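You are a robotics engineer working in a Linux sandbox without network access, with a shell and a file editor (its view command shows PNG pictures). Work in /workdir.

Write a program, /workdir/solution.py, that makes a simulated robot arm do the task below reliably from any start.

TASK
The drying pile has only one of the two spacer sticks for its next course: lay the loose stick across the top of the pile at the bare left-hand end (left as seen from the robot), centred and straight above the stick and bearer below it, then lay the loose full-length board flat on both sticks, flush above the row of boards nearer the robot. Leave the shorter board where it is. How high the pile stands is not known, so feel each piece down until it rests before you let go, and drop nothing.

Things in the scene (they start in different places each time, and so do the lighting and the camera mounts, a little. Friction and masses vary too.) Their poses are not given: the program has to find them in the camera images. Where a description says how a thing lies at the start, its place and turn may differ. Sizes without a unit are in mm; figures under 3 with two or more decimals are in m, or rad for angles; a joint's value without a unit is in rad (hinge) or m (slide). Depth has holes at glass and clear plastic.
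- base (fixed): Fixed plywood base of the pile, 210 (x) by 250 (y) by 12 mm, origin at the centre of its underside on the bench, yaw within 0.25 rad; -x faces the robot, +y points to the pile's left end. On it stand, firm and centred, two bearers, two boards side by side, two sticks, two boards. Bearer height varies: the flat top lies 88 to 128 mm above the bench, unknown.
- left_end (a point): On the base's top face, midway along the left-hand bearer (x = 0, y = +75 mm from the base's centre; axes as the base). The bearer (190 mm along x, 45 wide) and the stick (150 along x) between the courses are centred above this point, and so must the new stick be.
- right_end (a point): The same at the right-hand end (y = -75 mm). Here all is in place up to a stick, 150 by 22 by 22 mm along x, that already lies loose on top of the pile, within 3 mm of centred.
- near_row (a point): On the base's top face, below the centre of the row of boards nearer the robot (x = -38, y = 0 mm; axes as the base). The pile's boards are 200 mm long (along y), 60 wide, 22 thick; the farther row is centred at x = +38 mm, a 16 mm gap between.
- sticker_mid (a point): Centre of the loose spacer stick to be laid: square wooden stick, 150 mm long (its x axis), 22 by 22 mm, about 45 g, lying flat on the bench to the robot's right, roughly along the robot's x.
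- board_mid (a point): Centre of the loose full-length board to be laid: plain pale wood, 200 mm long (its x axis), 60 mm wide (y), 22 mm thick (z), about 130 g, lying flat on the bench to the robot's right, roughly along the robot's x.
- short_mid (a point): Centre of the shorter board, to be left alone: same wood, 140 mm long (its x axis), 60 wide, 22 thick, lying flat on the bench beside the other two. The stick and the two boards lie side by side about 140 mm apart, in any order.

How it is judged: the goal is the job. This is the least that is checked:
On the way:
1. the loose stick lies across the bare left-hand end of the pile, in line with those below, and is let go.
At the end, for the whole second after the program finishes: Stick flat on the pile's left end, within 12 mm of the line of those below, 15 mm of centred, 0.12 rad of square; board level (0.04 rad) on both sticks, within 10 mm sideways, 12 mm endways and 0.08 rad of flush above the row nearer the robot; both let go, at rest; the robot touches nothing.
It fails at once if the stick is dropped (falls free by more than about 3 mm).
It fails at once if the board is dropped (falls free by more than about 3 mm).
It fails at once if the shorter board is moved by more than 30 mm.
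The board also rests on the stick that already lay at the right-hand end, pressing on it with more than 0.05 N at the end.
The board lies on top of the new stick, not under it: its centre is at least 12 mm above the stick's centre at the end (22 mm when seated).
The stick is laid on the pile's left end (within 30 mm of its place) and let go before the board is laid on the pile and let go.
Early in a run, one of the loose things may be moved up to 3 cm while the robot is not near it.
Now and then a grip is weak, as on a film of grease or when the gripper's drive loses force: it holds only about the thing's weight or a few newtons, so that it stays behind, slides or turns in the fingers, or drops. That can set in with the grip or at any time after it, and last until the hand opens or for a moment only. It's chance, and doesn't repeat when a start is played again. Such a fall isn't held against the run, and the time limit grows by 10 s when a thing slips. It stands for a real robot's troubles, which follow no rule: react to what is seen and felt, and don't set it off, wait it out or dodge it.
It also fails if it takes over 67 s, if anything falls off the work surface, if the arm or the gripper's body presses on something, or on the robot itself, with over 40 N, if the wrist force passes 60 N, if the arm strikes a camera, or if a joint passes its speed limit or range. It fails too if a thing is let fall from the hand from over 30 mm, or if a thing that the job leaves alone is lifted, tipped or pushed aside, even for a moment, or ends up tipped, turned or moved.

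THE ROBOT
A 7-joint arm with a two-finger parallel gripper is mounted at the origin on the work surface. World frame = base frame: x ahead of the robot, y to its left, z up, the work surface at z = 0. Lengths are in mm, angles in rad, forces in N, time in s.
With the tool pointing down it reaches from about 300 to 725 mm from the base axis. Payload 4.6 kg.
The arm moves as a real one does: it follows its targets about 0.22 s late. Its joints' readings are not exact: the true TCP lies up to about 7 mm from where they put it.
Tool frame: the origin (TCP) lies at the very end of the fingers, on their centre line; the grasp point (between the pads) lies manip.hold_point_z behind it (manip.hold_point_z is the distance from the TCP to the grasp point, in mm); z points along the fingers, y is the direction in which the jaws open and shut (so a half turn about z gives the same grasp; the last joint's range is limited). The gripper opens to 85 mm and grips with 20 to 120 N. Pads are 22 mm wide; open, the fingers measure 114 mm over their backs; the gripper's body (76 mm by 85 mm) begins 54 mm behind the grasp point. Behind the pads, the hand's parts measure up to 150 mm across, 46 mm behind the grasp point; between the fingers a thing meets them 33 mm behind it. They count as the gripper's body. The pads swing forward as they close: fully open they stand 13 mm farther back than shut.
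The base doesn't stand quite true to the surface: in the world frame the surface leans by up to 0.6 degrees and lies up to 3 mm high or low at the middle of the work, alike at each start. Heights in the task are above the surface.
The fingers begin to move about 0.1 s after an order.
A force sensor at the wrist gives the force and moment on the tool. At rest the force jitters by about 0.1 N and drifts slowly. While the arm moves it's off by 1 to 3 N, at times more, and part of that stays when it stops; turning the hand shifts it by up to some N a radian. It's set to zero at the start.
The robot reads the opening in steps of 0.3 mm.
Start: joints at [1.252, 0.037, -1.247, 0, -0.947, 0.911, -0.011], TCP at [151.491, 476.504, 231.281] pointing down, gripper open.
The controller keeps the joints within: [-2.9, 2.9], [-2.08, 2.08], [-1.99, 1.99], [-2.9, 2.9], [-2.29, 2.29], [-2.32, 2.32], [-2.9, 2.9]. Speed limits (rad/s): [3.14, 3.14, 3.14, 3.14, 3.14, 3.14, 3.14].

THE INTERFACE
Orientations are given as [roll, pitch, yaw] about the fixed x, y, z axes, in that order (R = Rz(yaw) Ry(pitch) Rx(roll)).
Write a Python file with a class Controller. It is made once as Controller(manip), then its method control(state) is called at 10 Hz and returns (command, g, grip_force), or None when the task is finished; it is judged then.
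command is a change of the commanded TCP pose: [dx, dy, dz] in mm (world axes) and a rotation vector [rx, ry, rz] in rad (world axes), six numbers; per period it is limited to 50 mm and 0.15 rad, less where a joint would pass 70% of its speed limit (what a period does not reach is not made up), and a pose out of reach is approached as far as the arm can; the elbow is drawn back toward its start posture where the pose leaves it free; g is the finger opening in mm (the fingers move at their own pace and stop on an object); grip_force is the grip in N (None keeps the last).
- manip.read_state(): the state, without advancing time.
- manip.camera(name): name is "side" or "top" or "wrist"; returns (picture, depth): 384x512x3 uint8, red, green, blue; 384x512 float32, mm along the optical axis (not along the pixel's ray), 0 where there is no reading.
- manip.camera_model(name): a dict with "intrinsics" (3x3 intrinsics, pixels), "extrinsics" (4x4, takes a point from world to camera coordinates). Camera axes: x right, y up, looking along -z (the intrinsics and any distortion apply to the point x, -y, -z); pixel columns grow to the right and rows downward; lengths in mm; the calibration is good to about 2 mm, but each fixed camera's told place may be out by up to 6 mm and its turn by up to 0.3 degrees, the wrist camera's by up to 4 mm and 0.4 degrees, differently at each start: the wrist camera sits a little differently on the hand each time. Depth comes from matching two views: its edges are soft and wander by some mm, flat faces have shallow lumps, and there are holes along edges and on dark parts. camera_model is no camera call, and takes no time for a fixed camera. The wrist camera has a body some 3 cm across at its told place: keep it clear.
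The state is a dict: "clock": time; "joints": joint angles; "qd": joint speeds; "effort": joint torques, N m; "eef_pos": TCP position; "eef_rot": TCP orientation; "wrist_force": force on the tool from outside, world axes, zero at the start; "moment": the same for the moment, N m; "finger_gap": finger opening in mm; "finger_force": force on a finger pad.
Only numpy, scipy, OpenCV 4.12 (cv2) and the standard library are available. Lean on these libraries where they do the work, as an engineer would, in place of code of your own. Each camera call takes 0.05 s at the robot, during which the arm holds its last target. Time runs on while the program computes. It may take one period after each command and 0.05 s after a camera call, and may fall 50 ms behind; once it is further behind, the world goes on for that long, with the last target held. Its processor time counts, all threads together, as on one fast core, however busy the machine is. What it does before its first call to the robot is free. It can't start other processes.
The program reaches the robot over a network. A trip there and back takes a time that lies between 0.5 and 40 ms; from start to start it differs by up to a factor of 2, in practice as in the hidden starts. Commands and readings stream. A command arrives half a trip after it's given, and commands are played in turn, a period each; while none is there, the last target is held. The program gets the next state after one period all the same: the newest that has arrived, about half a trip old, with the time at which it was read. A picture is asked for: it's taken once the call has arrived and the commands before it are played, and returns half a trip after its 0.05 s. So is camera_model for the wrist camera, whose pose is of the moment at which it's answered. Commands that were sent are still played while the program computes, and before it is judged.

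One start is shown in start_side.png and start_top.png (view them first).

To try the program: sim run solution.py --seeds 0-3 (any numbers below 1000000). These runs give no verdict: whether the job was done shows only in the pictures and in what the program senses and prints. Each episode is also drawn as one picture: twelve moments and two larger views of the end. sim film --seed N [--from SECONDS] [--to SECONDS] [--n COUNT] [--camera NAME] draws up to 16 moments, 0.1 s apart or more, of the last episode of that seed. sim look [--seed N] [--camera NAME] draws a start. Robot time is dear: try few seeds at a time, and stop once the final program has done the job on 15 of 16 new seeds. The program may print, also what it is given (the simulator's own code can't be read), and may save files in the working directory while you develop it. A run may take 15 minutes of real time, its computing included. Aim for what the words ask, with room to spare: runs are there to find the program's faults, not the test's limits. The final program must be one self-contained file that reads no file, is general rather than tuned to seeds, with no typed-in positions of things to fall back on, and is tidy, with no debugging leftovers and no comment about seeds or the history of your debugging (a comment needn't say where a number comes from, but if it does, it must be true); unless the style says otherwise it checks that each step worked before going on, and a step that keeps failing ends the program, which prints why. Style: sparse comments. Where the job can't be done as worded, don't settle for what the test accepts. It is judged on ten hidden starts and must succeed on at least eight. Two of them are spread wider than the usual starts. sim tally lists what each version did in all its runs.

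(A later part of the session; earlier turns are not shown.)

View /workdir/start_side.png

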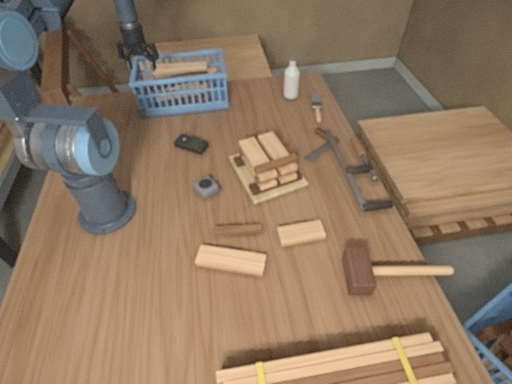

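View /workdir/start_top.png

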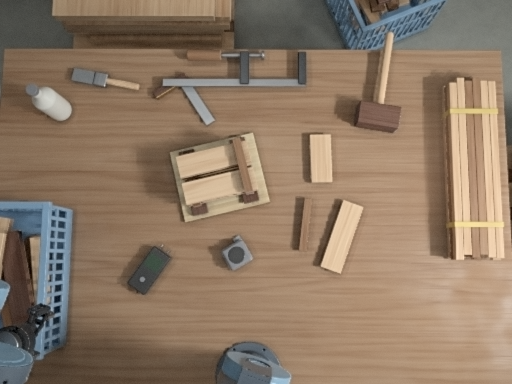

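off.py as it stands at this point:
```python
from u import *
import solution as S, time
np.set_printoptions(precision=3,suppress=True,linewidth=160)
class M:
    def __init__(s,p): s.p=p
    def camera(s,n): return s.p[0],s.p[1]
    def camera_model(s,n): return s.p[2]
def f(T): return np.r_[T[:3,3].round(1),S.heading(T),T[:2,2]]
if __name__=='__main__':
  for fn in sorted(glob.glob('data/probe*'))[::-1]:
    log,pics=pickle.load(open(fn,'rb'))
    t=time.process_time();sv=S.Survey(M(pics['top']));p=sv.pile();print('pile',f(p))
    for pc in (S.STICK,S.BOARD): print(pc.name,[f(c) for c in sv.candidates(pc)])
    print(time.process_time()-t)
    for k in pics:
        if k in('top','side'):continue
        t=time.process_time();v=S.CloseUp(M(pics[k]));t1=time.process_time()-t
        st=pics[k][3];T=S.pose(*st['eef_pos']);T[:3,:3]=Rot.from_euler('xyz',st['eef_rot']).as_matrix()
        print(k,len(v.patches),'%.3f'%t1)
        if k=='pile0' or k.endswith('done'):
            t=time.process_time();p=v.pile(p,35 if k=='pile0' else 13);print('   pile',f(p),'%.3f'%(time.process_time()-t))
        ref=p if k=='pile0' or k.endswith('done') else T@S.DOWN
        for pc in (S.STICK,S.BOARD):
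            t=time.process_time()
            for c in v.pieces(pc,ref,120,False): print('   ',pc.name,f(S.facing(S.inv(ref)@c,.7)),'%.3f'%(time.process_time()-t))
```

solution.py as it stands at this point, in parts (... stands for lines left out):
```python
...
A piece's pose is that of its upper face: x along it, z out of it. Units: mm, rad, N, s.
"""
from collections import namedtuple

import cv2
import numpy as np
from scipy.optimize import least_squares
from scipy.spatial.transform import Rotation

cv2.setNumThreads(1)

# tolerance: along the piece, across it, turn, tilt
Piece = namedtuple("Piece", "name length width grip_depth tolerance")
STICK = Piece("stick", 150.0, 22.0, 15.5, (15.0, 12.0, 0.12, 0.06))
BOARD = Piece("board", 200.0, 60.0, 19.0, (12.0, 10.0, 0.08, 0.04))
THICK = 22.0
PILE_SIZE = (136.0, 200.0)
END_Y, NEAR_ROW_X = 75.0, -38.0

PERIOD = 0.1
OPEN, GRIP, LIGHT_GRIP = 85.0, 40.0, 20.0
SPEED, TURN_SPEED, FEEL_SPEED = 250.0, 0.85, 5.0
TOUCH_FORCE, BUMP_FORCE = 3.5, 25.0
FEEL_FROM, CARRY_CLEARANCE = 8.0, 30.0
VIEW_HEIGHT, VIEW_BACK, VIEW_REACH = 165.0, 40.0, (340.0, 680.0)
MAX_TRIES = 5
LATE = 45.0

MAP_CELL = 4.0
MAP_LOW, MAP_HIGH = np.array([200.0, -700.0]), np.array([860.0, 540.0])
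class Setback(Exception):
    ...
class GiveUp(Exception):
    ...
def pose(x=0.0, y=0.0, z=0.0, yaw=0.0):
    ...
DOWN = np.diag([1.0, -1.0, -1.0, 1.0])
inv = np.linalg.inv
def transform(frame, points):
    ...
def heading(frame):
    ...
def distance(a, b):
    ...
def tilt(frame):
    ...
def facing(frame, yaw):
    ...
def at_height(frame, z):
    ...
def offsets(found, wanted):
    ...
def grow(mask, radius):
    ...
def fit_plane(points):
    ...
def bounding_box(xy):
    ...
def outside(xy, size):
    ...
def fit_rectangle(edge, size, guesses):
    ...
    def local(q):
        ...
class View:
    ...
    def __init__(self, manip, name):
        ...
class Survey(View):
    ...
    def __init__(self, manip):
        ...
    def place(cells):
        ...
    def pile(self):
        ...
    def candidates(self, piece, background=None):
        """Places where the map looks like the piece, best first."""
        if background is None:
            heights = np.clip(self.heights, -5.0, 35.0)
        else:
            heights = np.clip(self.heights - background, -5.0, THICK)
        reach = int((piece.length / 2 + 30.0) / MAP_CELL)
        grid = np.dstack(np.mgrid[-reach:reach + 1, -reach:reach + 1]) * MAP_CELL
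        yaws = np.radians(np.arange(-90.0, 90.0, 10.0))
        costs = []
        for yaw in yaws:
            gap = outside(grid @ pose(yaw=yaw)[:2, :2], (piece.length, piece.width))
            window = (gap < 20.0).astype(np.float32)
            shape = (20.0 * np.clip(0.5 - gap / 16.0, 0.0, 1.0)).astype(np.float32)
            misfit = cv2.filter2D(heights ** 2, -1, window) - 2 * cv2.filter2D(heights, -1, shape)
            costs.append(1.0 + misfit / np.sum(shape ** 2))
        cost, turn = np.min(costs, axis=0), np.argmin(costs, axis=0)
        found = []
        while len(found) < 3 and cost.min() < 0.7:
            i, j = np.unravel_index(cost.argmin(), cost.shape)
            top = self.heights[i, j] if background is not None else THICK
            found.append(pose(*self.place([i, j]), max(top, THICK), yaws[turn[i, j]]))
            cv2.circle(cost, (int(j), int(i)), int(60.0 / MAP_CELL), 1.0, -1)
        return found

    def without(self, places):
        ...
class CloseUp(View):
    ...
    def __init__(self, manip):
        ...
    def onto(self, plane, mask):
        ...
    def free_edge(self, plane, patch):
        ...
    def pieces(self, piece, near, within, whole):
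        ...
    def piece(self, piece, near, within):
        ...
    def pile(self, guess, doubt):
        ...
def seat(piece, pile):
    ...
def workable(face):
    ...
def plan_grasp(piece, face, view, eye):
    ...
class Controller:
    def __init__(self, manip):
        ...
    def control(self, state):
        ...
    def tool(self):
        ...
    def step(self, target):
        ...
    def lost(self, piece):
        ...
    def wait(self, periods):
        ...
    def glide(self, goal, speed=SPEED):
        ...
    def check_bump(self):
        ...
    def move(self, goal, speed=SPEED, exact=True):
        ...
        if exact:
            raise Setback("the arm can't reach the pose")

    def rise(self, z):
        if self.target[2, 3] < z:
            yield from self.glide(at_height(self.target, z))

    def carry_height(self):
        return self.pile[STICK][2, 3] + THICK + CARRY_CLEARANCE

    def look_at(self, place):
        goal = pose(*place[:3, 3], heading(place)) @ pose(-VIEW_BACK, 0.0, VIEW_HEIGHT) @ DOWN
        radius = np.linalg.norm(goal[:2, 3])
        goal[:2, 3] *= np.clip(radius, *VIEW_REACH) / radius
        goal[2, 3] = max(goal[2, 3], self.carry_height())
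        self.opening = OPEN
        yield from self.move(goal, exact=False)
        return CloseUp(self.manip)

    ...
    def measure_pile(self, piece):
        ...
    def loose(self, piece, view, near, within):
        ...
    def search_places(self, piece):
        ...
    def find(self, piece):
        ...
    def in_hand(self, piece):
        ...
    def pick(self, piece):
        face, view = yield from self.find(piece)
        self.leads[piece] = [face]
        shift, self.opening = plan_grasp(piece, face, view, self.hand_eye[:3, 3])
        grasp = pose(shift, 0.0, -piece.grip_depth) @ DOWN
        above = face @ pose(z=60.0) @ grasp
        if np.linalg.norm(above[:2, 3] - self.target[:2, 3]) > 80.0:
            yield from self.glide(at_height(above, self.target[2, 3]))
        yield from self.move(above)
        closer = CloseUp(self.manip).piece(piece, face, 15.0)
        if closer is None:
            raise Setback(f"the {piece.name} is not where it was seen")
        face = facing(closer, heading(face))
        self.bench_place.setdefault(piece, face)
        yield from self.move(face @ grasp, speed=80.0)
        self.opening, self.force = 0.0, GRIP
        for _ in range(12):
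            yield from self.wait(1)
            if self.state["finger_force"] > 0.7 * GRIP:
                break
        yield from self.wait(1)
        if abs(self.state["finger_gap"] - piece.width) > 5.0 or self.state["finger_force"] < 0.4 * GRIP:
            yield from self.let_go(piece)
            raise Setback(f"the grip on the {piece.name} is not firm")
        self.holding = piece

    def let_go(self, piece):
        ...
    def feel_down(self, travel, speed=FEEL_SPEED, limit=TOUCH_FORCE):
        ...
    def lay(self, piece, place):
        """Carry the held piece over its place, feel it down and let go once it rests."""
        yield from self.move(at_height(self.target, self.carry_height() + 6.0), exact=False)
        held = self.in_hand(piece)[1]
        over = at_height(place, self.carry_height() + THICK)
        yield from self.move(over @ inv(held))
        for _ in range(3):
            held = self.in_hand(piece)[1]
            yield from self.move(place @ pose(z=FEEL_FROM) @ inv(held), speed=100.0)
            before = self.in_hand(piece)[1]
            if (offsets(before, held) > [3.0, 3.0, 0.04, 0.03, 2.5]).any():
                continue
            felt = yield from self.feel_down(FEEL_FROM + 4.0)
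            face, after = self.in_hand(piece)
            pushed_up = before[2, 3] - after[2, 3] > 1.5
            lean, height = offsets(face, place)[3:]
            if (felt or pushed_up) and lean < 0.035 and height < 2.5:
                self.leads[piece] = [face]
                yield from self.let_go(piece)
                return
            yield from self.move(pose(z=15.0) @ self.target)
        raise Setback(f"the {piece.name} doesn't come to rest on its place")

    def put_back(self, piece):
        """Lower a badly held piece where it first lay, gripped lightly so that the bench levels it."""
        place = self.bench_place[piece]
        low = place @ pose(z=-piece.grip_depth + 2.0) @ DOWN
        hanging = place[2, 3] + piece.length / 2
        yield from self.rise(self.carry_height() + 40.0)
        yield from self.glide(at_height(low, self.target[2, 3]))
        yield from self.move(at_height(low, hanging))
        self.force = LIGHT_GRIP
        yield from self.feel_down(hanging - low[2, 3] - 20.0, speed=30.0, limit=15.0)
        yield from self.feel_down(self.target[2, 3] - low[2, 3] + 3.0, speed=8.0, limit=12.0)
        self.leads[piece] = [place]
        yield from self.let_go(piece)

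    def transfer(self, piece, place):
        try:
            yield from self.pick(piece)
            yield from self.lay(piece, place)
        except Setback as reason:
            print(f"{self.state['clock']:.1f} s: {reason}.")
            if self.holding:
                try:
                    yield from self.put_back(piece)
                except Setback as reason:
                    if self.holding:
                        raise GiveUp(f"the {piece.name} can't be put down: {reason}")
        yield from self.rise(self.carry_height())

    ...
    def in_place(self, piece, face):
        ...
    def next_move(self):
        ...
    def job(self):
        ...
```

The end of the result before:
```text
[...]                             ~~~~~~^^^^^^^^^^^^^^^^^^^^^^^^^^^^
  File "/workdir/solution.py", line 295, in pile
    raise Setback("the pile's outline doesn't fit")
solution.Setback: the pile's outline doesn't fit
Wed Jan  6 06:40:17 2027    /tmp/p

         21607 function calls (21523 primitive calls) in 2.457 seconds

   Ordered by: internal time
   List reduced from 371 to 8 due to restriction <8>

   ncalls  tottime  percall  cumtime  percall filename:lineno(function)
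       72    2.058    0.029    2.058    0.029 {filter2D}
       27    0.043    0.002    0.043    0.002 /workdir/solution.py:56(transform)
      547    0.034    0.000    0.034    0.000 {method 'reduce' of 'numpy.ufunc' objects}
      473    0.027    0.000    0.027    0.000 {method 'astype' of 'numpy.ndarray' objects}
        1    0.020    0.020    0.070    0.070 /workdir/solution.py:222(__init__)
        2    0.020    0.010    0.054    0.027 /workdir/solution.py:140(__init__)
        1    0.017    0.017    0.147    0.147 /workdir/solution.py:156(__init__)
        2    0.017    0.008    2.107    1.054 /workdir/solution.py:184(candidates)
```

```bash
cd /workdir; python3 - <<'E'
s=open('solution.py').read()
s=s.replace("misfit = cv2.filter2D(heights ** 2, -1, window) - 2 * cv2.filter2D(heights, -1, shape)",'misfit = fftconvolve(heights ** 2, window, "same") - 2 * fftconvolve(heights, shape, "same")')
s=s.replace("from scipy.spatial","from scipy.signal import fftconvolve\nfrom scipy.spatial")
open('solution.py','w').write(s)
E
python3 off.py 2>&1 | head -4
cat > tail.txt <<'E'


import pickle, time
np.set_printoptions(precision=3, suppress=True, linewidth=160)
def _f(T): return np.r_[T[:3,3].round(1),heading(T),T[:2,2]]
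class _M:
    def __init__(s,m): s.m=m; s.pics=[]
    def camera(s,n):
        r=s.m.camera(n); s.pics.append([r[0],r[1],None,n,s.c.state['clock']]); return r
    def camera_model(s,n):
        r=s.m.camera_model(n)
        if s.pics: s.pics[-1][2]=r
        return r
_Base=Controller
class Controller(_Base):
    def __init__(s,m):
        m=_M(m); m.c=s; s.log=[]; super().__init__(m)
    def control(s,st):
        try: r=super().control(st)
        except Exception:
            s.dump(); raise
        s.log.append((st,s.target[:3,3].copy(),s.opening))
        if r is None: s.dump()
        return r
    def dump(s):
        n='/workdir/data/dev_%d.pkl'%(time.time()*1000%1e8); print(n,'pile',_f(s.pile[STICK])[:4], 'j',np.abs([l[0]['joints'] for l in s.log]).max(0).round(1))
        pickle.dump((s.log,s.manip.pics),open(n,'wb'))
    def in_place(s,p,face):
        print('  %.1f check'%s.state['clock'],p.name,None if face is None else _f(facing(inv(seat(p,s.pile[BOARD]))@face,0)))
        return super().in_place(p,face)
    def in_hand(s,p):
        r=super().in_hand(p)
        h=_f(DOWN@r[1])
        if getattr(s,'_h',None) is None or (np.abs(h-s._h)>[1,1,1,.02,.012,.012]).any(): print('  %.1f held'%s.state['clock'],p.name,h,'at',r[0][:3,3].round(),'F %.0f'%s.state['finger_force']); s._h=h
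        return r
    def feel_down(s,*a,**k):
        z=s.state['eef_pos'][2]
        r=yield from super().feel_down(*a,**k)
        print('  %.1f felt'%s.state['clock'],r,'%.1f'%(z-s.state['eef_pos'][2]),s.state['wrist_force'].round(1))
        return r
E
cat solution.py tail.txt > dev.py; sim run dev.py --seeds 0-3
```

```text
pile [451.2   256.2    95.     -0.197   0.      0.   ]
stick [array([ 422., -162.,   22.,    0.,    0.,    0.]), array([842.   , 434.   ,  22.   ,   1.396,   0.   ,   0.   ]), array([846.   , 194.   ,  22.   ,  -1.571,   0.   ,  -0.   ])]
board [array([578.,   2.,  22.,   0.,   0.,   0.]), array([ 510.   , -354.   ,   22.   ,    0.175,    0.   ,    0.   ]), array([638.,   6.,  22.,   0.,   0.,   0.])]
0.9431670910000001
seed 0: ran (36.1 s, 0.66 s of it while the program computed)
  peaks (forces smoothed over 0.04 s; joint_speed as a share of its limit): {'wrist_N': 19.12, 'joint_speed': 0.44}
  printed:
      9.3 held stick [-1.3   -2.6   15.3    0.007  0.001  0.001] at [ 562. -172.  188.] F 39
      15.9 felt True 10.0 [ 2.5 -6.  14.1]
      19.2 check stick [-0.     1.4   -0.1    0.001 -0.001  0.   ]
      19.2 check board None
      32.7 felt True 8.8 [-3.6 -1.6 14.4]
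      34.7 check stick [ 1.4    1.3    0.1    0.004 -0.    -0.006]
      34.7 check board [ 0.7   -1.9    0.2   -0.015 -0.001  0.001]
    Stick and board are laid (34.7 s).
    /workdir/data/dev_17734140.pkl pile [585.8   323.7   115.7    -0.231] j [1.3 0.8 1.6 0.  1.  1.3 0.9]
seed 1: ran (35.39 s, 0.67 s of it while the program computed)
  peaks (forces smoothed over 0.04 s; joint_speed as a share of its limit): {'wrist_N': 21.82, 'joint_speed': 0.45}
  printed:
      8.8 held stick [-1.8    1.2   15.1    0.009  0.001 -0.002] at [584. -57. 197.] F 39
      14.6 felt True 10.2 [-5.3 -1.5 14.4]
      18.0 check stick [ 2.1    0.    -0.2   -0.014 -0.    -0.005]
      18.0 check board None
      25.1 held board [-1.     1.3   18.3    0.008  0.001 -0.001] at [ 415. -283.  200.] F 43
      31.3 felt True 9.8 [2.1 1.8 4.6]
      34.0 check stick [ 1.5   -0.    -0.2   -0.011 -0.001  0.005]
      34.0 check board [-0.9   -3.    -0.1   -0.006 -0.     0.001]
    Stick and board are laid (34.0 s).
    /workdir/data/dev_17734360.pkl pile [636.5  270.8  124.4    0.23] j [1.3 0.8 1.6 0.  1.  1.5 1.5]
seed 2: ran (33.19 s, 0.67 s of it while the program computed)
  peaks (forces smoothed over 0.04 s; joint_speed as a share of its limit): {'wrist_N': 21.18, 'joint_speed': 0.45}
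  printed:
      9.0 held stick [-1.    -2.    15.4    0.005  0.001 -0.002] at [ 414. -169.  171.] F 39
      14.9 felt True 9.5 [-4.3 -2.4 12.6]
      18.3 check stick [ 2.1   -0.2   -0.    -0.009 -0.001  0.006]
      18.3 check board None
      24.6 held board [-0.9   -1.7   18.6   -0.     0.001 -0.001] at [582.  22. 175.] F 43
      29.8 felt True 8.7 [-5.7 -3.2 20.4]
      31.8 check stick [ 3.     0.4   -0.    -0.03  -0.003  0.004]
      31.8 check board [ 0.8   -3.6   -0.    -0.02  -0.001  0.003]
    Stick and board are laid (31.8 s).
    /workdir/data/dev_17728432.pkl pile [447.6   247.2    98.7    -0.206] j [1.3 0.4 1.8 0.  1.1 1.  0.9]
seed 3: ran (35.13 s, 0.55 s of it while the program computed)
  peaks (forces smoothed over 0.04 s; joint_speed as a share of its limit): {'wrist_N': 19.9, 'joint_speed': 0.45}
  printed:
      9.4 held stick [-1.6   -1.6   15.2    0.008  0.003  0.004] at [ 535. -315.  185.] F 39
      16.4 felt True 10.3 [-3.3 -3.8 16. ]
      19.8 check stick [ 0.3    0.8   -0.1   -0.012 -0.001  0.004]
      19.8 check board None
      26.2 held board [-0.7   -1.6   18.4    0.001  0.    -0.001] at [ 532. -110.  188.] F 43
      31.8 felt True 9.3 [-4.5 -2.7 17.8]
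      33.7 check stick [ 1.5    1.3   -0.2   -0.012 -0.005 -0.006]
      33.7 check board [ 0.3   -2.3   -0.1   -0.01   0.     0.001]
    Stick and board are laid (33.7 s).
    /workdir/data/dev_17726525.pkl pile [463.3   308.6   112.2     0.039] j [1.3 0.5 1.5 0.  1.  1.1 1.1]
seed 0 drawn, picture: /workdir/pics/film_9_0.png
seed 1 drawn, picture: /workdir/pics/film_9_1.png
seed 2 drawn, picture: /workdir/pics/film_9_2.png
seed 3 drawn, picture: /workdir/pics/film_9_3.png
4 run
```

View /workdir/pics/film_9_2.png

```bash
cd /workdir; python3 - <<'E'
from off import *
log,pics=pickle.load(open('data/dev_17728432.pkl','rb'))
for st,p,o in log:
    if 7<st['clock']<8.3 or 12.4<st['clock']<16.2 or 28.9<st['clock']<30.8: print('%.2f'%st['clock'],st['eef_pos'].round(1),p.round(1),np.round(st['wrist_force'],1),np.round(st['moment'],2),'%.1f %.1f'%(st['finger_gap'],st['finger_force']))
E
sim tally
```

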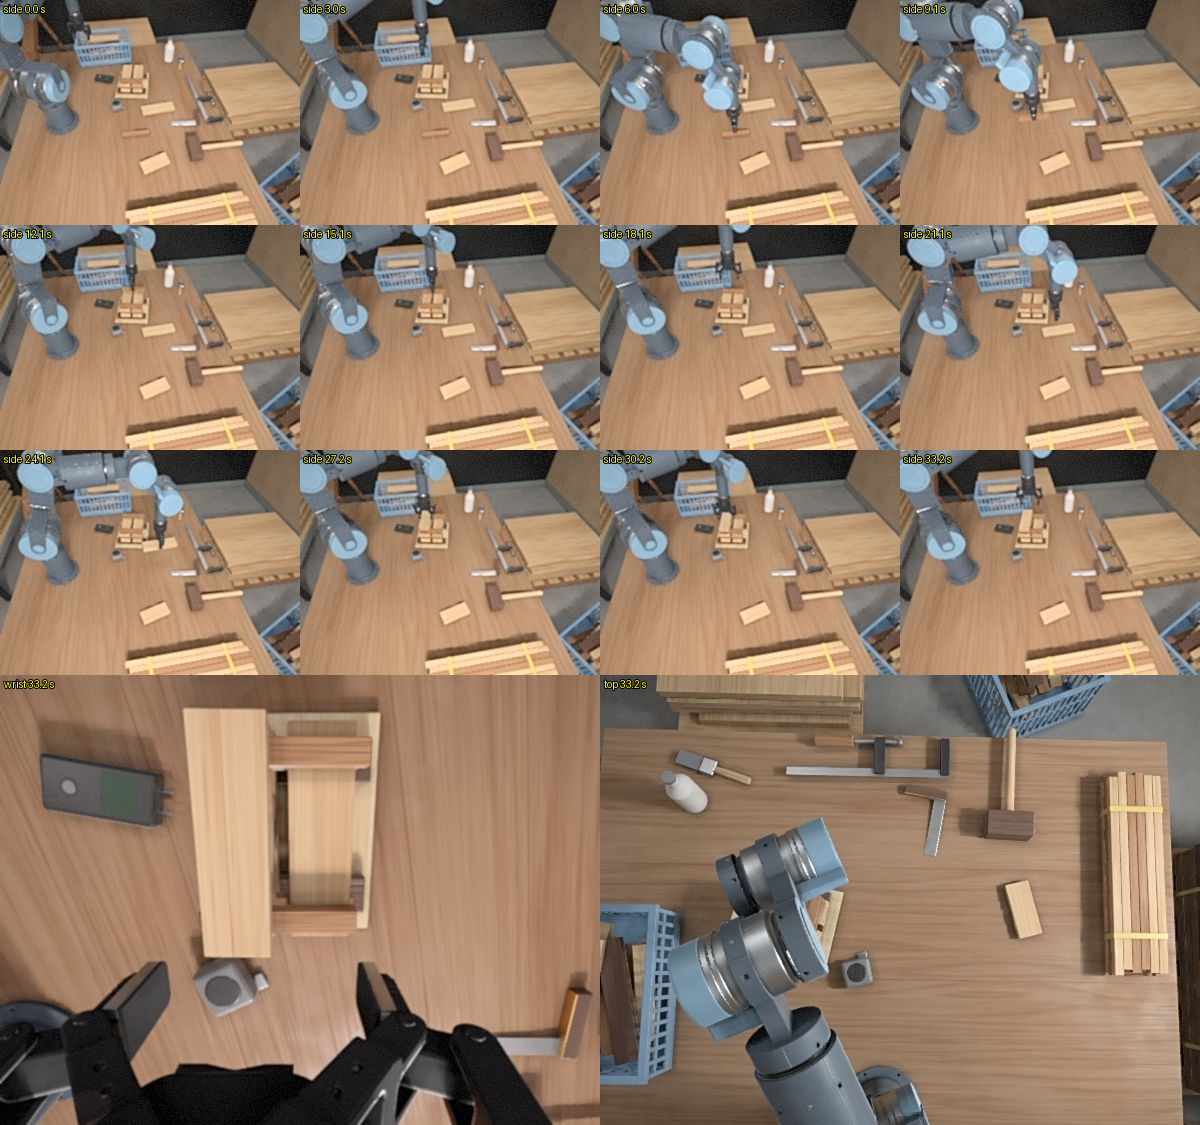

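```text
7.08 [ 415.3 -167.1   13.5] [ 415.3 -167.2    7.5] [-0.9 -0.5 -0.3] [ 0.   -0.01 -0.02] 57.9 0.0
7.17 [ 415.3 -167.    10.2] [ 415.3 -167.2    7.5] [-0.9 -0.4 -0.1] [-0.    0.   -0.02] 57.9 0.0
7.28 [ 415.4 -167.1    8.8] [ 415.3 -167.2    7.5] [-1.2 -0.9  0.6] [ 0.02 -0.   -0.02] 57.9 0.0
7.38 [ 415.5 -167.1    8.2] [ 415.3 -167.2    7.5] [-1.4 -0.6  0.1] [-0.01 -0.01 -0.01] 57.9 0.0
7.47 [ 415.5 -167.1    8. ] [ 415.3 -167.2    7.5] [-1.5 -0.7  0.1] [-0.    0.   -0.02] 45.9 0.0
7.58 [ 415.4 -167.1    7.8] [ 415.3 -167.2    7.5] [-1.2 -0.6 -0. ] [-0.01 -0.02 -0.01] 31.0 0.0
7.67 [ 415.5 -167.1    7.9] [ 415.3 -167.2    7.5] [-3.8  1.  17.7] [ 0.4   0.49 -0.01] 21.1 38.7
7.78 [ 415.5 -167.1    7.9] [ 415.3 -167.2   13.2] [-3.7  0.9 17.6] [ 0.33  0.5  -0.02] 21.1 38.7
7.88 [ 415.5 -167.1    7.9] [ 415.3 -167.2   29.4] [-4.6  0.8 17. ] [ 0.36  0.6  -0.03] 21.1 38.7
7.97 [ 415.6 -167.1    8.8] [ 415.3 -167.2   53.6] [-1.4 -0.8 -1. ] [ 0.   -0.   -0.02] 21.1 39.1
8.07 [ 415.1 -167.    15.9] [ 415.3 -167.2   82.1] [-1.8 -0.3 -0.7] [ 0.01 -0.   -0.02] 21.1 39.1
8.18 [ 415.3 -167.1   31.1] [ 415.3 -167.2  110.7] [-1.3 -1.  -1.1] [ 0.01 -0.01 -0.02] 21.1 39.1
8.28 [ 416.  -167.4   52.9] [ 415.3 -167.2  134.9] [-1.7 -0.8 -1.1] [ 0.   -0.01 -0.02] 21.1 39.1
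12.57 [464.4 322.5 114. ] [464.3 322.2 112.6] [-1.1 -0.7 -0.6] [ 0.   -0.   -0.01] 21.1 39.1
12.67 [464.4 322.5 113.8] [464.3 322.2 112.1] [-1.5 -0.8 -0.4] [-0.01  0.   -0.01] 21.1 39.1
12.77 [464.4 322.5 113.4] [464.3 322.2 111.6] [-1.3 -0.5 -0.3] [ 0.    0.   -0.01] 21.1 39.1
12.87 [464.4 322.4 112.9] [464.3 322.2 111.1] [-1.5 -0.3  0. ] [-0.01 -0.01 -0.01] 21.1 39.1
12.97 [464.4 322.3 112.4] [464.3 322.2 110.6] [-1.3 -0.8 -0.2] [-0.   -0.01 -0.01] 21.1 39.1
13.07 [464.4 322.3 111.9] [464.3 322.2 110.1] [-1.3 -0.6 -0.6] [-0.   -0.01 -0.03] 21.1 39.1
13.17 [464.4 322.3 111.4] [464.3 322.2 109.6] [-1.3 -0.6 -0.1] [ 0.01 -0.   -0.01] 21.1 39.1
13.27 [464.4 322.3 110.9] [464.3 322.2 109.1] [-1.4 -0.4 -0.4] [-0.   -0.   -0.03] 21.1 39.1
13.37 [464.4 322.3 110.4] [464.3 322.2 108.6] [-1.5 -0.6 -0.4] [ 0.01 -0.02 -0.02] 21.1 39.1
13.47 [464.4 322.3 109.9] [464.3 322.2 108.1] [-1.5 -0.6 -0.4] [ 0.   -0.03 -0.02] 21.1 39.1
13.57 [464.4 322.3 109.4] [464.3 322.2 107.6] [-1.7 -0.4 -0.4] [-0.01 -0.01 -0.02] 21.1 39.1
13.67 [464.4 322.3 108.9] [464.3 322.2 107.1] [-1.3 -0.7 -0.3] [-0.   -0.01 -0.01] 21.1 39.1
13.77 [464.4 322.3 108.4] [464.3 322.2 106.6] [-1.3 -0.5 -0.7] [ 0.01 -0.01 -0.01] 21.1 39.1
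13.87 [464.4 322.3 107.9] [464.3 322.2 106.1] [-1.2 -0.6 -0.5] [-0.   -0.   -0.02] 21.1 39.1
13.97 [464.4 322.3 107.4] [464.3 322.2 105.6] [-1.3 -0.6 -0.1] [-0.   -0.   -0.02] 21.1 39.1
14.07 [464.4 322.3 106.9] [464.3 322.2 105.1] [-1.1 -0.7 -0.3] [-0.   -0.01 -0.03] 21.1 39.1
14.17 [464.4 322.3 106.4] [464.3 322.2 104.6] [-1.1 -0.6 -0.3] [-0.01 -0.   -0.01] 21.1 39.1
14.27 [464.4 322.3 105.9] [464.3 322.2 104.1] [-1.4 -0.3 -0.4] [ 0.   -0.01 -0.03] 21.1 39.1
14.37 [464.4 322.3 105.4] [464.3 322.2 103.6] [-1.2 -0.4 -0.5] [ 0.   -0.01 -0.02] 21.1 39.1
14.47 [464.4 322.3 105. ] [464.3 322.2 104.6] [-3.1 -1.5  6.7] [-0.18  0.27 -0.03] 21.1 40.1
14.57 [464.4 322.3 105. ] [464.3 322.2 104.6] [-4.8 -3.  13. ] [-0.43  0.66 -0.03] 21.1 40.8
14.67 [464.5 322.4 105. ] [464.3 322.2 104.6] [-4.2 -2.1 12.8] [-0.32  0.57 -0.03] 21.1 40.8
14.77 [464.5 322.4 105. ] [464.3 322.2 104.6] [-4.4 -2.5 12.6] [-0.3   0.58 -0.02] 21.1 40.8
14.87 [464.5 322.4 105. ] [464.3 322.2 104.6] [-4.3 -2.4 12.6] [-0.31  0.59 -0.02] 21.1 40.8
15.11 [464.5 322.4 105. ] [464.3 322.2 104.6] [-4.5 -2.3 12.4] [-0.3   0.57 -0.02] 21.1 40.8
15.21 [464.6 322.5 104.8] [464.3 322.2 104.6] [-1.1 -0.5  0.2] [-0.01 -0.   -0.02] 33.1 0.0
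15.31 [464.6 322.5 104.8] [464.3 322.2 110.8] [-1.2 -0.6  0.2] [ 0.   -0.01 -0.02] 41.9 0.0
15.41 [464.6 322.4 104.8] [464.2 322.2 123.3] [-1.3 -0.6  0.2] [-0.   -0.01 -0.01] 41.9 0.0
15.51 [464.5 322.4 105.8] [464.1 322.2 129.6] [-1.7 -0.2 -0.3] [ 0.   -0.01 -0.02] 41.9 0.0
15.61 [464.1 322.1 112. ] [464.1 322.2 134.9] [-1.6 -0.9  0.3] [-0.01 -0.01 -0.01] 41.9 0.0
15.71 [464.4 322.4 120.4] [464.1 322.2 145.4] [-1.1 -0.5  0.4] [ 0.01 -0.01 -0.02] 41.9 0.0
15.81 [464.4 322.5 127.5] [464.1 322.2 150.7] [-1.3 -0.1  0.2] [ 0.   -0.   -0.02] 41.9 0.0
15.91 [464.3 322.4 135. ] [464.  321.4 151.5] [-1.  0. -0.] [-0.   -0.01 -0.01] 41.9 0.0
16.01 [464.4 322.5 142.7] [463.5 319.1 153.8] [-1.3 -1.   0.2] [-0.   -0.01 -0.02] 41.9 0.0
16.11 [464.3 322.4 147.7] [462.6 315.3 157.5] [-1.9 -0.6  0.2] [-0.   -0.01 -0.02] 53.9 0.0
28.91 [412.1 255.1 125.8] [412.1 255.  124.1] [-0.   0.1 -1.3] [-0.02  0.01  0.  ] 59.0 43.3
29.01 [412.1 255.1 125.3] [412.1 255.  123.6] [ 0.2  0.  -1.6] [-0.01  0.01  0.  ] 59.0 43.3
29.11 [412.1 255.1 124.8] [412.1 255.  123.1] [ 0.1 -0.  -1.5] [-0.03  0.   -0.01] 59.0 43.3
29.21 [412.1 255.1 124.3] [412.1 255.  122.6] [-0.  -0.2 -1.4] [-0.02  0.01 -0.01] 59.0 43.3
29.31 [412.1 255.1 123.8] [412.1 255.  122.1] [ 0.1  0.  -1.4] [-0.03 -0.01  0.01] 59.0 43.3
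29.41 [412.2 255.2 123.7] [412.1 255.  123.3] [-3.2 -1.8 11.7] [-0.32  0.52  0.  ] 59.0 44.8
29.51 [412.2 255.2 123.7] [412.1 255.  123.3] [-5.8 -3.1 20.2] [-0.59  0.97 -0.01] 59.0 45.7
29.61 [412.2 255.2 123.7] [412.1 255.  123.3] [-5.8 -3.3 20.3] [-0.6   0.99  0.01] 59.0 45.8
29.71 [412.2 255.2 123.7] [412.1 255.  123.3] [-5.8 -3.3 20.4] [-0.59  1.   -0.  ] 59.0 45.8
29.81 [412.2 255.2 123.7] [412.1 255.  123.3] [-5.7 -3.2 20.4] [-0.61  1.    0.01] 59.0 45.8
29.98 [412.2 255.2 123.7] [412.1 255.  123.3] [-5.8 -3.2 20.5] [-0.6   1.   -0.01] 59.0 45.8
30.07 [412.3 255.2 123.5] [412.1 255.  123.3] [ 0.1 -0.2  0. ] [-0.02  0.   -0.  ] 70.8 0.0
30.18 [412.3 255.2 123.4] [412.  255.  129.5] [-0.   0.2  0.3] [-0.01 -0.01  0.  ] 79.8 0.0
30.27 [412.2 255.2 123.4] [411.8 254.9 142. ] [-0.1 -0.2  0.3] [-0.02 -0.01 -0.01] 80.1 0.0
30.38 [412.2 255.2 124.6] [411.8 254.9 148.3] [ 0.  -0.3 -0.8] [-0.01  0.01 -0.01] 80.1 0.0
30.48 [412.1 255.2 131. ] [411.8 254.9 150.7] [-0.3 -0.5 -0.1] [-0.01 -0.01 -0.  ] 80.1 0.0
30.57 [412.2 255.2 139.2] [413.3 252.5 156.3] [ 0.2 -0.5  0.1] [-0.01  0.01 -0.01] 80.1 0.0
30.68 [412.2 255.3 145.3] [417.7 245.9 172. ] [-0.4  0.2  0.1] [-0.02  0.01  0.  ] 80.1 0.0
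30.77 [412.3 254.7 150.4] [424.  236.3 194.6] [-0.4  0.1 -0.5] [ 0.    0.03 -0.  ] 84.9 0.0
version 1, cap.py: 2 runs, on seeds 0-1; peak wrist force 0 N, highest fall 0 mm, largest shift of a thing to be left alone 0 mm
version 2, probe.py: 1 runs, on seeds 0; peak wrist force 40 N, highest fall 0 mm, largest shift of a thing to be left alone 0 mm
version 3, probe.py: 2 runs, on seeds 1-2; peak wrist force 29 N, highest fall 0 mm, largest shift of a thing to be left alone 598 mm
version 4, dev.py: 4 runs, on seeds 0-3; peak wrist force 22 N, highest fall 0 mm, largest shift of a thing to be left alone 0 mm
The program as it stands hasn't run.
```

```bash
cd /workdir; python3 - <<'E'
s=open('solution.py').read()
def rep(a,b):
    global s
    assert s.count(a)==1,(s.count(a),a)
    s=s.replace(a,b)
rep('''    def carry_height(self):
        return self.pile[STICK][2, 3] + THICK + CARRY_CLEARANCE
''','''    def clear_height(self):
        """A height of the fingertips that clears the finished pile, with or without a piece."""
        return self.pile[STICK][2, 3] + 2 * THICK + CLEARANCE
''')
rep("FEEL_FROM, CARRY_CLEARANCE = 8.0, 30.0","FEEL_FROM, CLEARANCE = 7.0, 22.0")
rep("max(goal[2, 3], self.carry_height())","max(goal[2, 3], self.clear_height())")
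rep("at_height(self.target, self.carry_height() + 6.0)","at_height(self.target, self.clear_height())")
rep("at_height(place, self.carry_height() + THICK)","at_height(place, self.clear_height() + piece.grip_depth)")
rep("self.rise(self.carry_height() + 40.0)","self.rise(self.clear_height() + piece.length / 4)")
rep("self.rise(self.carry_height())","self.rise(self.clear_height())")
rep('''        if np.linalg.norm(above[:2, 3] - self.target[:2, 3]) > 80.0:
            yield from self.glide(at_height(above, self.target[2, 3]))
''','''        yield from self.glide(at_height(above, self.target[2, 3]))
''')
rep("self.feel_down(FEEL_FROM + 4.0)","self.feel_down(FEEL_FROM + 5.0)")
open('solution.py','w').write(s)
E
cat > fault.txt <<'E'

_Dev=Controller
_seat=seat
class Controller(_Dev):
    fired=0; hold=0
    def control(s,st):
        r=super().control(st)
        if r is None: return r
        kind,name,d=FAULT
        if kind=='drop' and s.holding and s.holding.name==name and not s.fired:
            if np.linalg.norm(st['eef_pos'][:2]-_seat(s.holding,s.pile[STICK])[:2,3])<d:
                s.fired=1; s.hold=2; s.w=s.holding.width; print('  inject at %.1f'%st['clock'])
        if s.hold:
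            s.hold-=1; return r[0],s.w+8,r[2]
        return r
    def lay(s,p,place):
        kind,name,d=FAULT
        if kind=='off' and p.name==name and not s.fired: s.fired=1; place=place@pose(*d)
        yield from super().lay(p,place)
    def in_hand(s,p):
        kind,name,d=FAULT
        if kind=='turn' and p.name==name:
            s.fired+=1
            if s.fired==d: raise Setback('injected turn')
        return super().in_hand(p)
E
mk(){ (cat solution.py tail.txt; echo "FAULT=$2"; cat fault.txt) > $1; }
mk fa.py "('drop','board',300)"; mk fb.py "('drop','stick',15)"; mk fc.py "('drop','board',130)"; mk fd.py "('turn','board',2)"; mk fe.py "('off','stick',(5,-16,0,0.1))"
sim run fa.py --seeds 4; sim run fb.py --seeds 5; sim run fc.py --seeds 6; sim run fd.py --seeds 7; sim run fe.py --seeds 8
```

```text
seed 4: ran (50.53 s, 0.34 s of it while the program computed)
  peaks (forces smoothed over 0.04 s; joint_speed as a share of its limit): {'wrist_N': 21.88, 'joint_speed': 0.45}
  printed:
      9.0 held stick [-1.1   -1.5   15.4    0.008  0.001 -0.002] at [ 465. -142.  200.] F 39
      14.7 felt True 9.0 [-2.5  1.7 13.2]
      18.2 check stick [ 1.     0.9   -0.1   -0.004 -0.    -0.002]
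      18.2 check board None
      25.4 held board [-0.5   -1.4   18.6    0.005  0.     0.   ] at [ 478. -288.  203.] F 43
      inject at 26.7
    27.2 s: the board slipped from the fingers.
      28.3 check stick [ 1.3    1.2   -0.1   -0.005 -0.    -0.001]
      28.3 check board None
    35.2 s: the board slipped from the fingers.
      46.9 felt True 8.2 [-5.8 -3.  21.1]
      49.1 check stick [ 0.9    1.    -0.1   -0.004  0.001 -0.003]
      49.1 check board [-0.4   -2.9    0.    -0.012  0.001 -0.   ]
    Stick and board are laid (49.1 s).
    /workdir/data/dev_17913336.pkl pile [528.7 210.5 118.6  -0.2] j [1.3 0.4 1.7 0.  1.  1.1 1.1]
seed 4 drawn, picture: /workdir/pics/film_10_4.png
1 run
seed 5: ran (31.54 s, 0.38 s of it while the program computed)
  peaks (forces smoothed over 0.04 s; joint_speed as a share of its limit): {'wrist_N': 15.87, 'joint_speed': 0.44}
  printed:
      9.6 held stick [-0.7   -2.3   13.2    0.001 -0.014 -0.004] at [ 374. -277.  183.] F 4
      inject at 12.5
    12.9 s: the stick slipped from the fingers.
      15.5 check stick [ 0.9   -0.5    0.    -0.007 -0.001  0.01 ]
      15.5 check board None
      22.4 held board [-0.5   -2.2   18.9    0.002  0.    -0.001] at [ 524. -177.  189.] F 43
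      27.9 felt True 7.2 [-2.2 -1.7  9.6]
      30.1 check stick [ 2.     0.7    0.1   -0.009  0.003  0.009]
      30.1 check board [ 2.1   -3.3    0.5   -0.019  0.    -0.004]
    Stick and board are laid (30.1 s).
    /workdir/data/dev_17973211.pkl pile [511.3   320.8   104.7    -0.101] j [1.3 0.5 1.8 0.  1.2 1.1 1. ]
seed 5 drawn, picture: /workdir/pics/film_11_5.png
1 run
seed 6: ran (67.73 s, 0.97 s of it while the program computed)
  peaks (forces smoothed over 0.04 s; joint_speed as a share of its limit): {'wrist_N': 19.24, 'joint_speed': 0.46}
  printed:
      10.9 held stick [-44.4    -2.8    15.7     0.003   0.      0.   ] at [ 477. -495.  202.] F 39
      18.3 felt True 9.1 [ 0.6 -2.7 10.9]
      21.8 check stick [-0.3    2.2   -0.1   -0.027 -0.     0.   ]
      21.8 check board None
      28.6 held board [-1.3   -2.7   18.6    0.01   0.001  0.   ] at [622.  18. 204.] F 43
      inject at 29.9
    30.4 s: the board slipped from the fingers.
      31.6 check stick None
      38.3 held stick [46.3   -1.8   14.8    0.016  0.003  0.001] at [494. 386. 201.] F 39
      39.9 held stick [46.3   -2.2   21.4    0.005 -0.121  0.021] at [494. 383. 157.] F 41
      43.3 felt True 8.4 [-1.5 -4.7 18. ]
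      46.8 check stick [-0.4    0.6    0.    -0.012 -0.    -0.002]
      46.8 check board [-38.6   -32.3    -4.5    -0.191   0.172  -0.005]
    49.6 s: the board is not where it was seen.
      50.8 check stick [-1.2    0.7   -0.1   -0.002 -0.001  0.002]
      50.8 check board [-39.    -32.7    -4.5    -0.177   0.172  -0.004]
    53.5 s: the board is not where it was seen.
      54.7 check stick [-0.6    0.7   -0.    -0.001  0.     0.006]
      54.7 check board [-37.3   -32.9    -4.7    -0.187   0.172  -0.005]
      60.0 held board [-0.6   -2.4   18.1    0.006  0.001  0.   ] at [485. 271. 204.] F 43
      64.1 felt True 8.1 [-3.1 -0.8 11.8]
      66.3 check stick [-0.     1.1   -0.    -0.015  0.     0.   ]
      66.3 check board [ 0.6   -3.3    0.2   -0.013  0.    -0.001]
    Stick and board are laid (66.3 s).
    /workdir/data/dev_18089536.pkl pile [489.6   308.5   120.1    -0.062] j [1.3 0.8 1.4 0.1 1.  1.3 1. ]
seed 6 drawn, picture: /workdir/pics/film_12_6.png
1 run
seed 7: ran (53.16 s, 0.57 s of it while the program computed)
  peaks (forces smoothed over 0.04 s; joint_speed as a share of its limit): {'wrist_N': 27.36, 'joint_speed': 0.44}
  printed:
      9.0 held stick [-1.1   -0.4   15.4    0.006  0.     0.005] at [459. -63. 174.] F 39
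      14.6 felt True 8.6 [-1.8 -3.1 14.2]
      18.0 check stick [ 1.1    2.2   -0.    -0.02   0.    -0.003]
      18.0 check board None
      25.0 held board [-0.5   -0.1   18.7    0.001  0.001 -0.001] at [ 515. -248.  177.] F 43
    27.5 s: injected turn.
      34.9 felt False 105.5 [-0.9 -2.4 -1.1]
      37.3 felt True 14.2 [-7.5  0.9 23.5]
      49.5 felt True 7.3 [-4.5 -1.5 15.4]
      51.7 check stick [ 0.9    1.9    0.    -0.017 -0.001  0.002]
      51.7 check board [-0.6   -3.7    0.2   -0.004 -0.     0.   ]
    Stick and board are laid (51.7 s).
    /workdir/data/dev_18189006.pkl pile [631.8   244.5    93.3    -0.141] j [1.3 0.8 1.7 0.  1.1 1.3 1.1]
seed 7 drawn, picture: /workdir/pics/film_13_7.png
1 run
seed 8: ran (44.42 s, 0.41 s of it while the program computed)
  peaks (forces smoothed over 0.04 s; joint_speed as a share of its limit): {'wrist_N': 18.72, 'joint_speed': 0.45}
  printed:
    8.2 s: the stick slipped from the fingers.
      14.2 held stick [-1.4   -0.2   15.4    0.005  0.001  0.001] at [452. -96. 190.] F 39
      19.4 felt True 8.1 [-3.7  3.  11.5]
      22.8 check stick [ 3.    -1.2   -0.    -0.013 -0.001  0.002]
      22.8 check board None
    29.3 s: the board slipped from the fingers.
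      35.2 held board [-0.7    0.    18.6    0.011  0.001 -0.001] at [ 543. -305.  193.] F 43
      40.8 felt True 7.6 [-2.6 -1.7 12.3]
      43.0 check stick [ 2.6   -0.9   -0.    -0.018 -0.001 -0.005]
      43.0 check board [ 0.6  -3.5   0.1  -0.01 -0.   -0.  ]
    Stick and board are laid (43.0 s).
    /workdir/data/dev_18287691.pkl pile [564.    179.1   109.1     0.142] j [1.3 0.5 1.8 0.  1.1 1.1 1.5]
seed 8 drawn, picture: /workdir/pics/film_14_8.png
1 run
```

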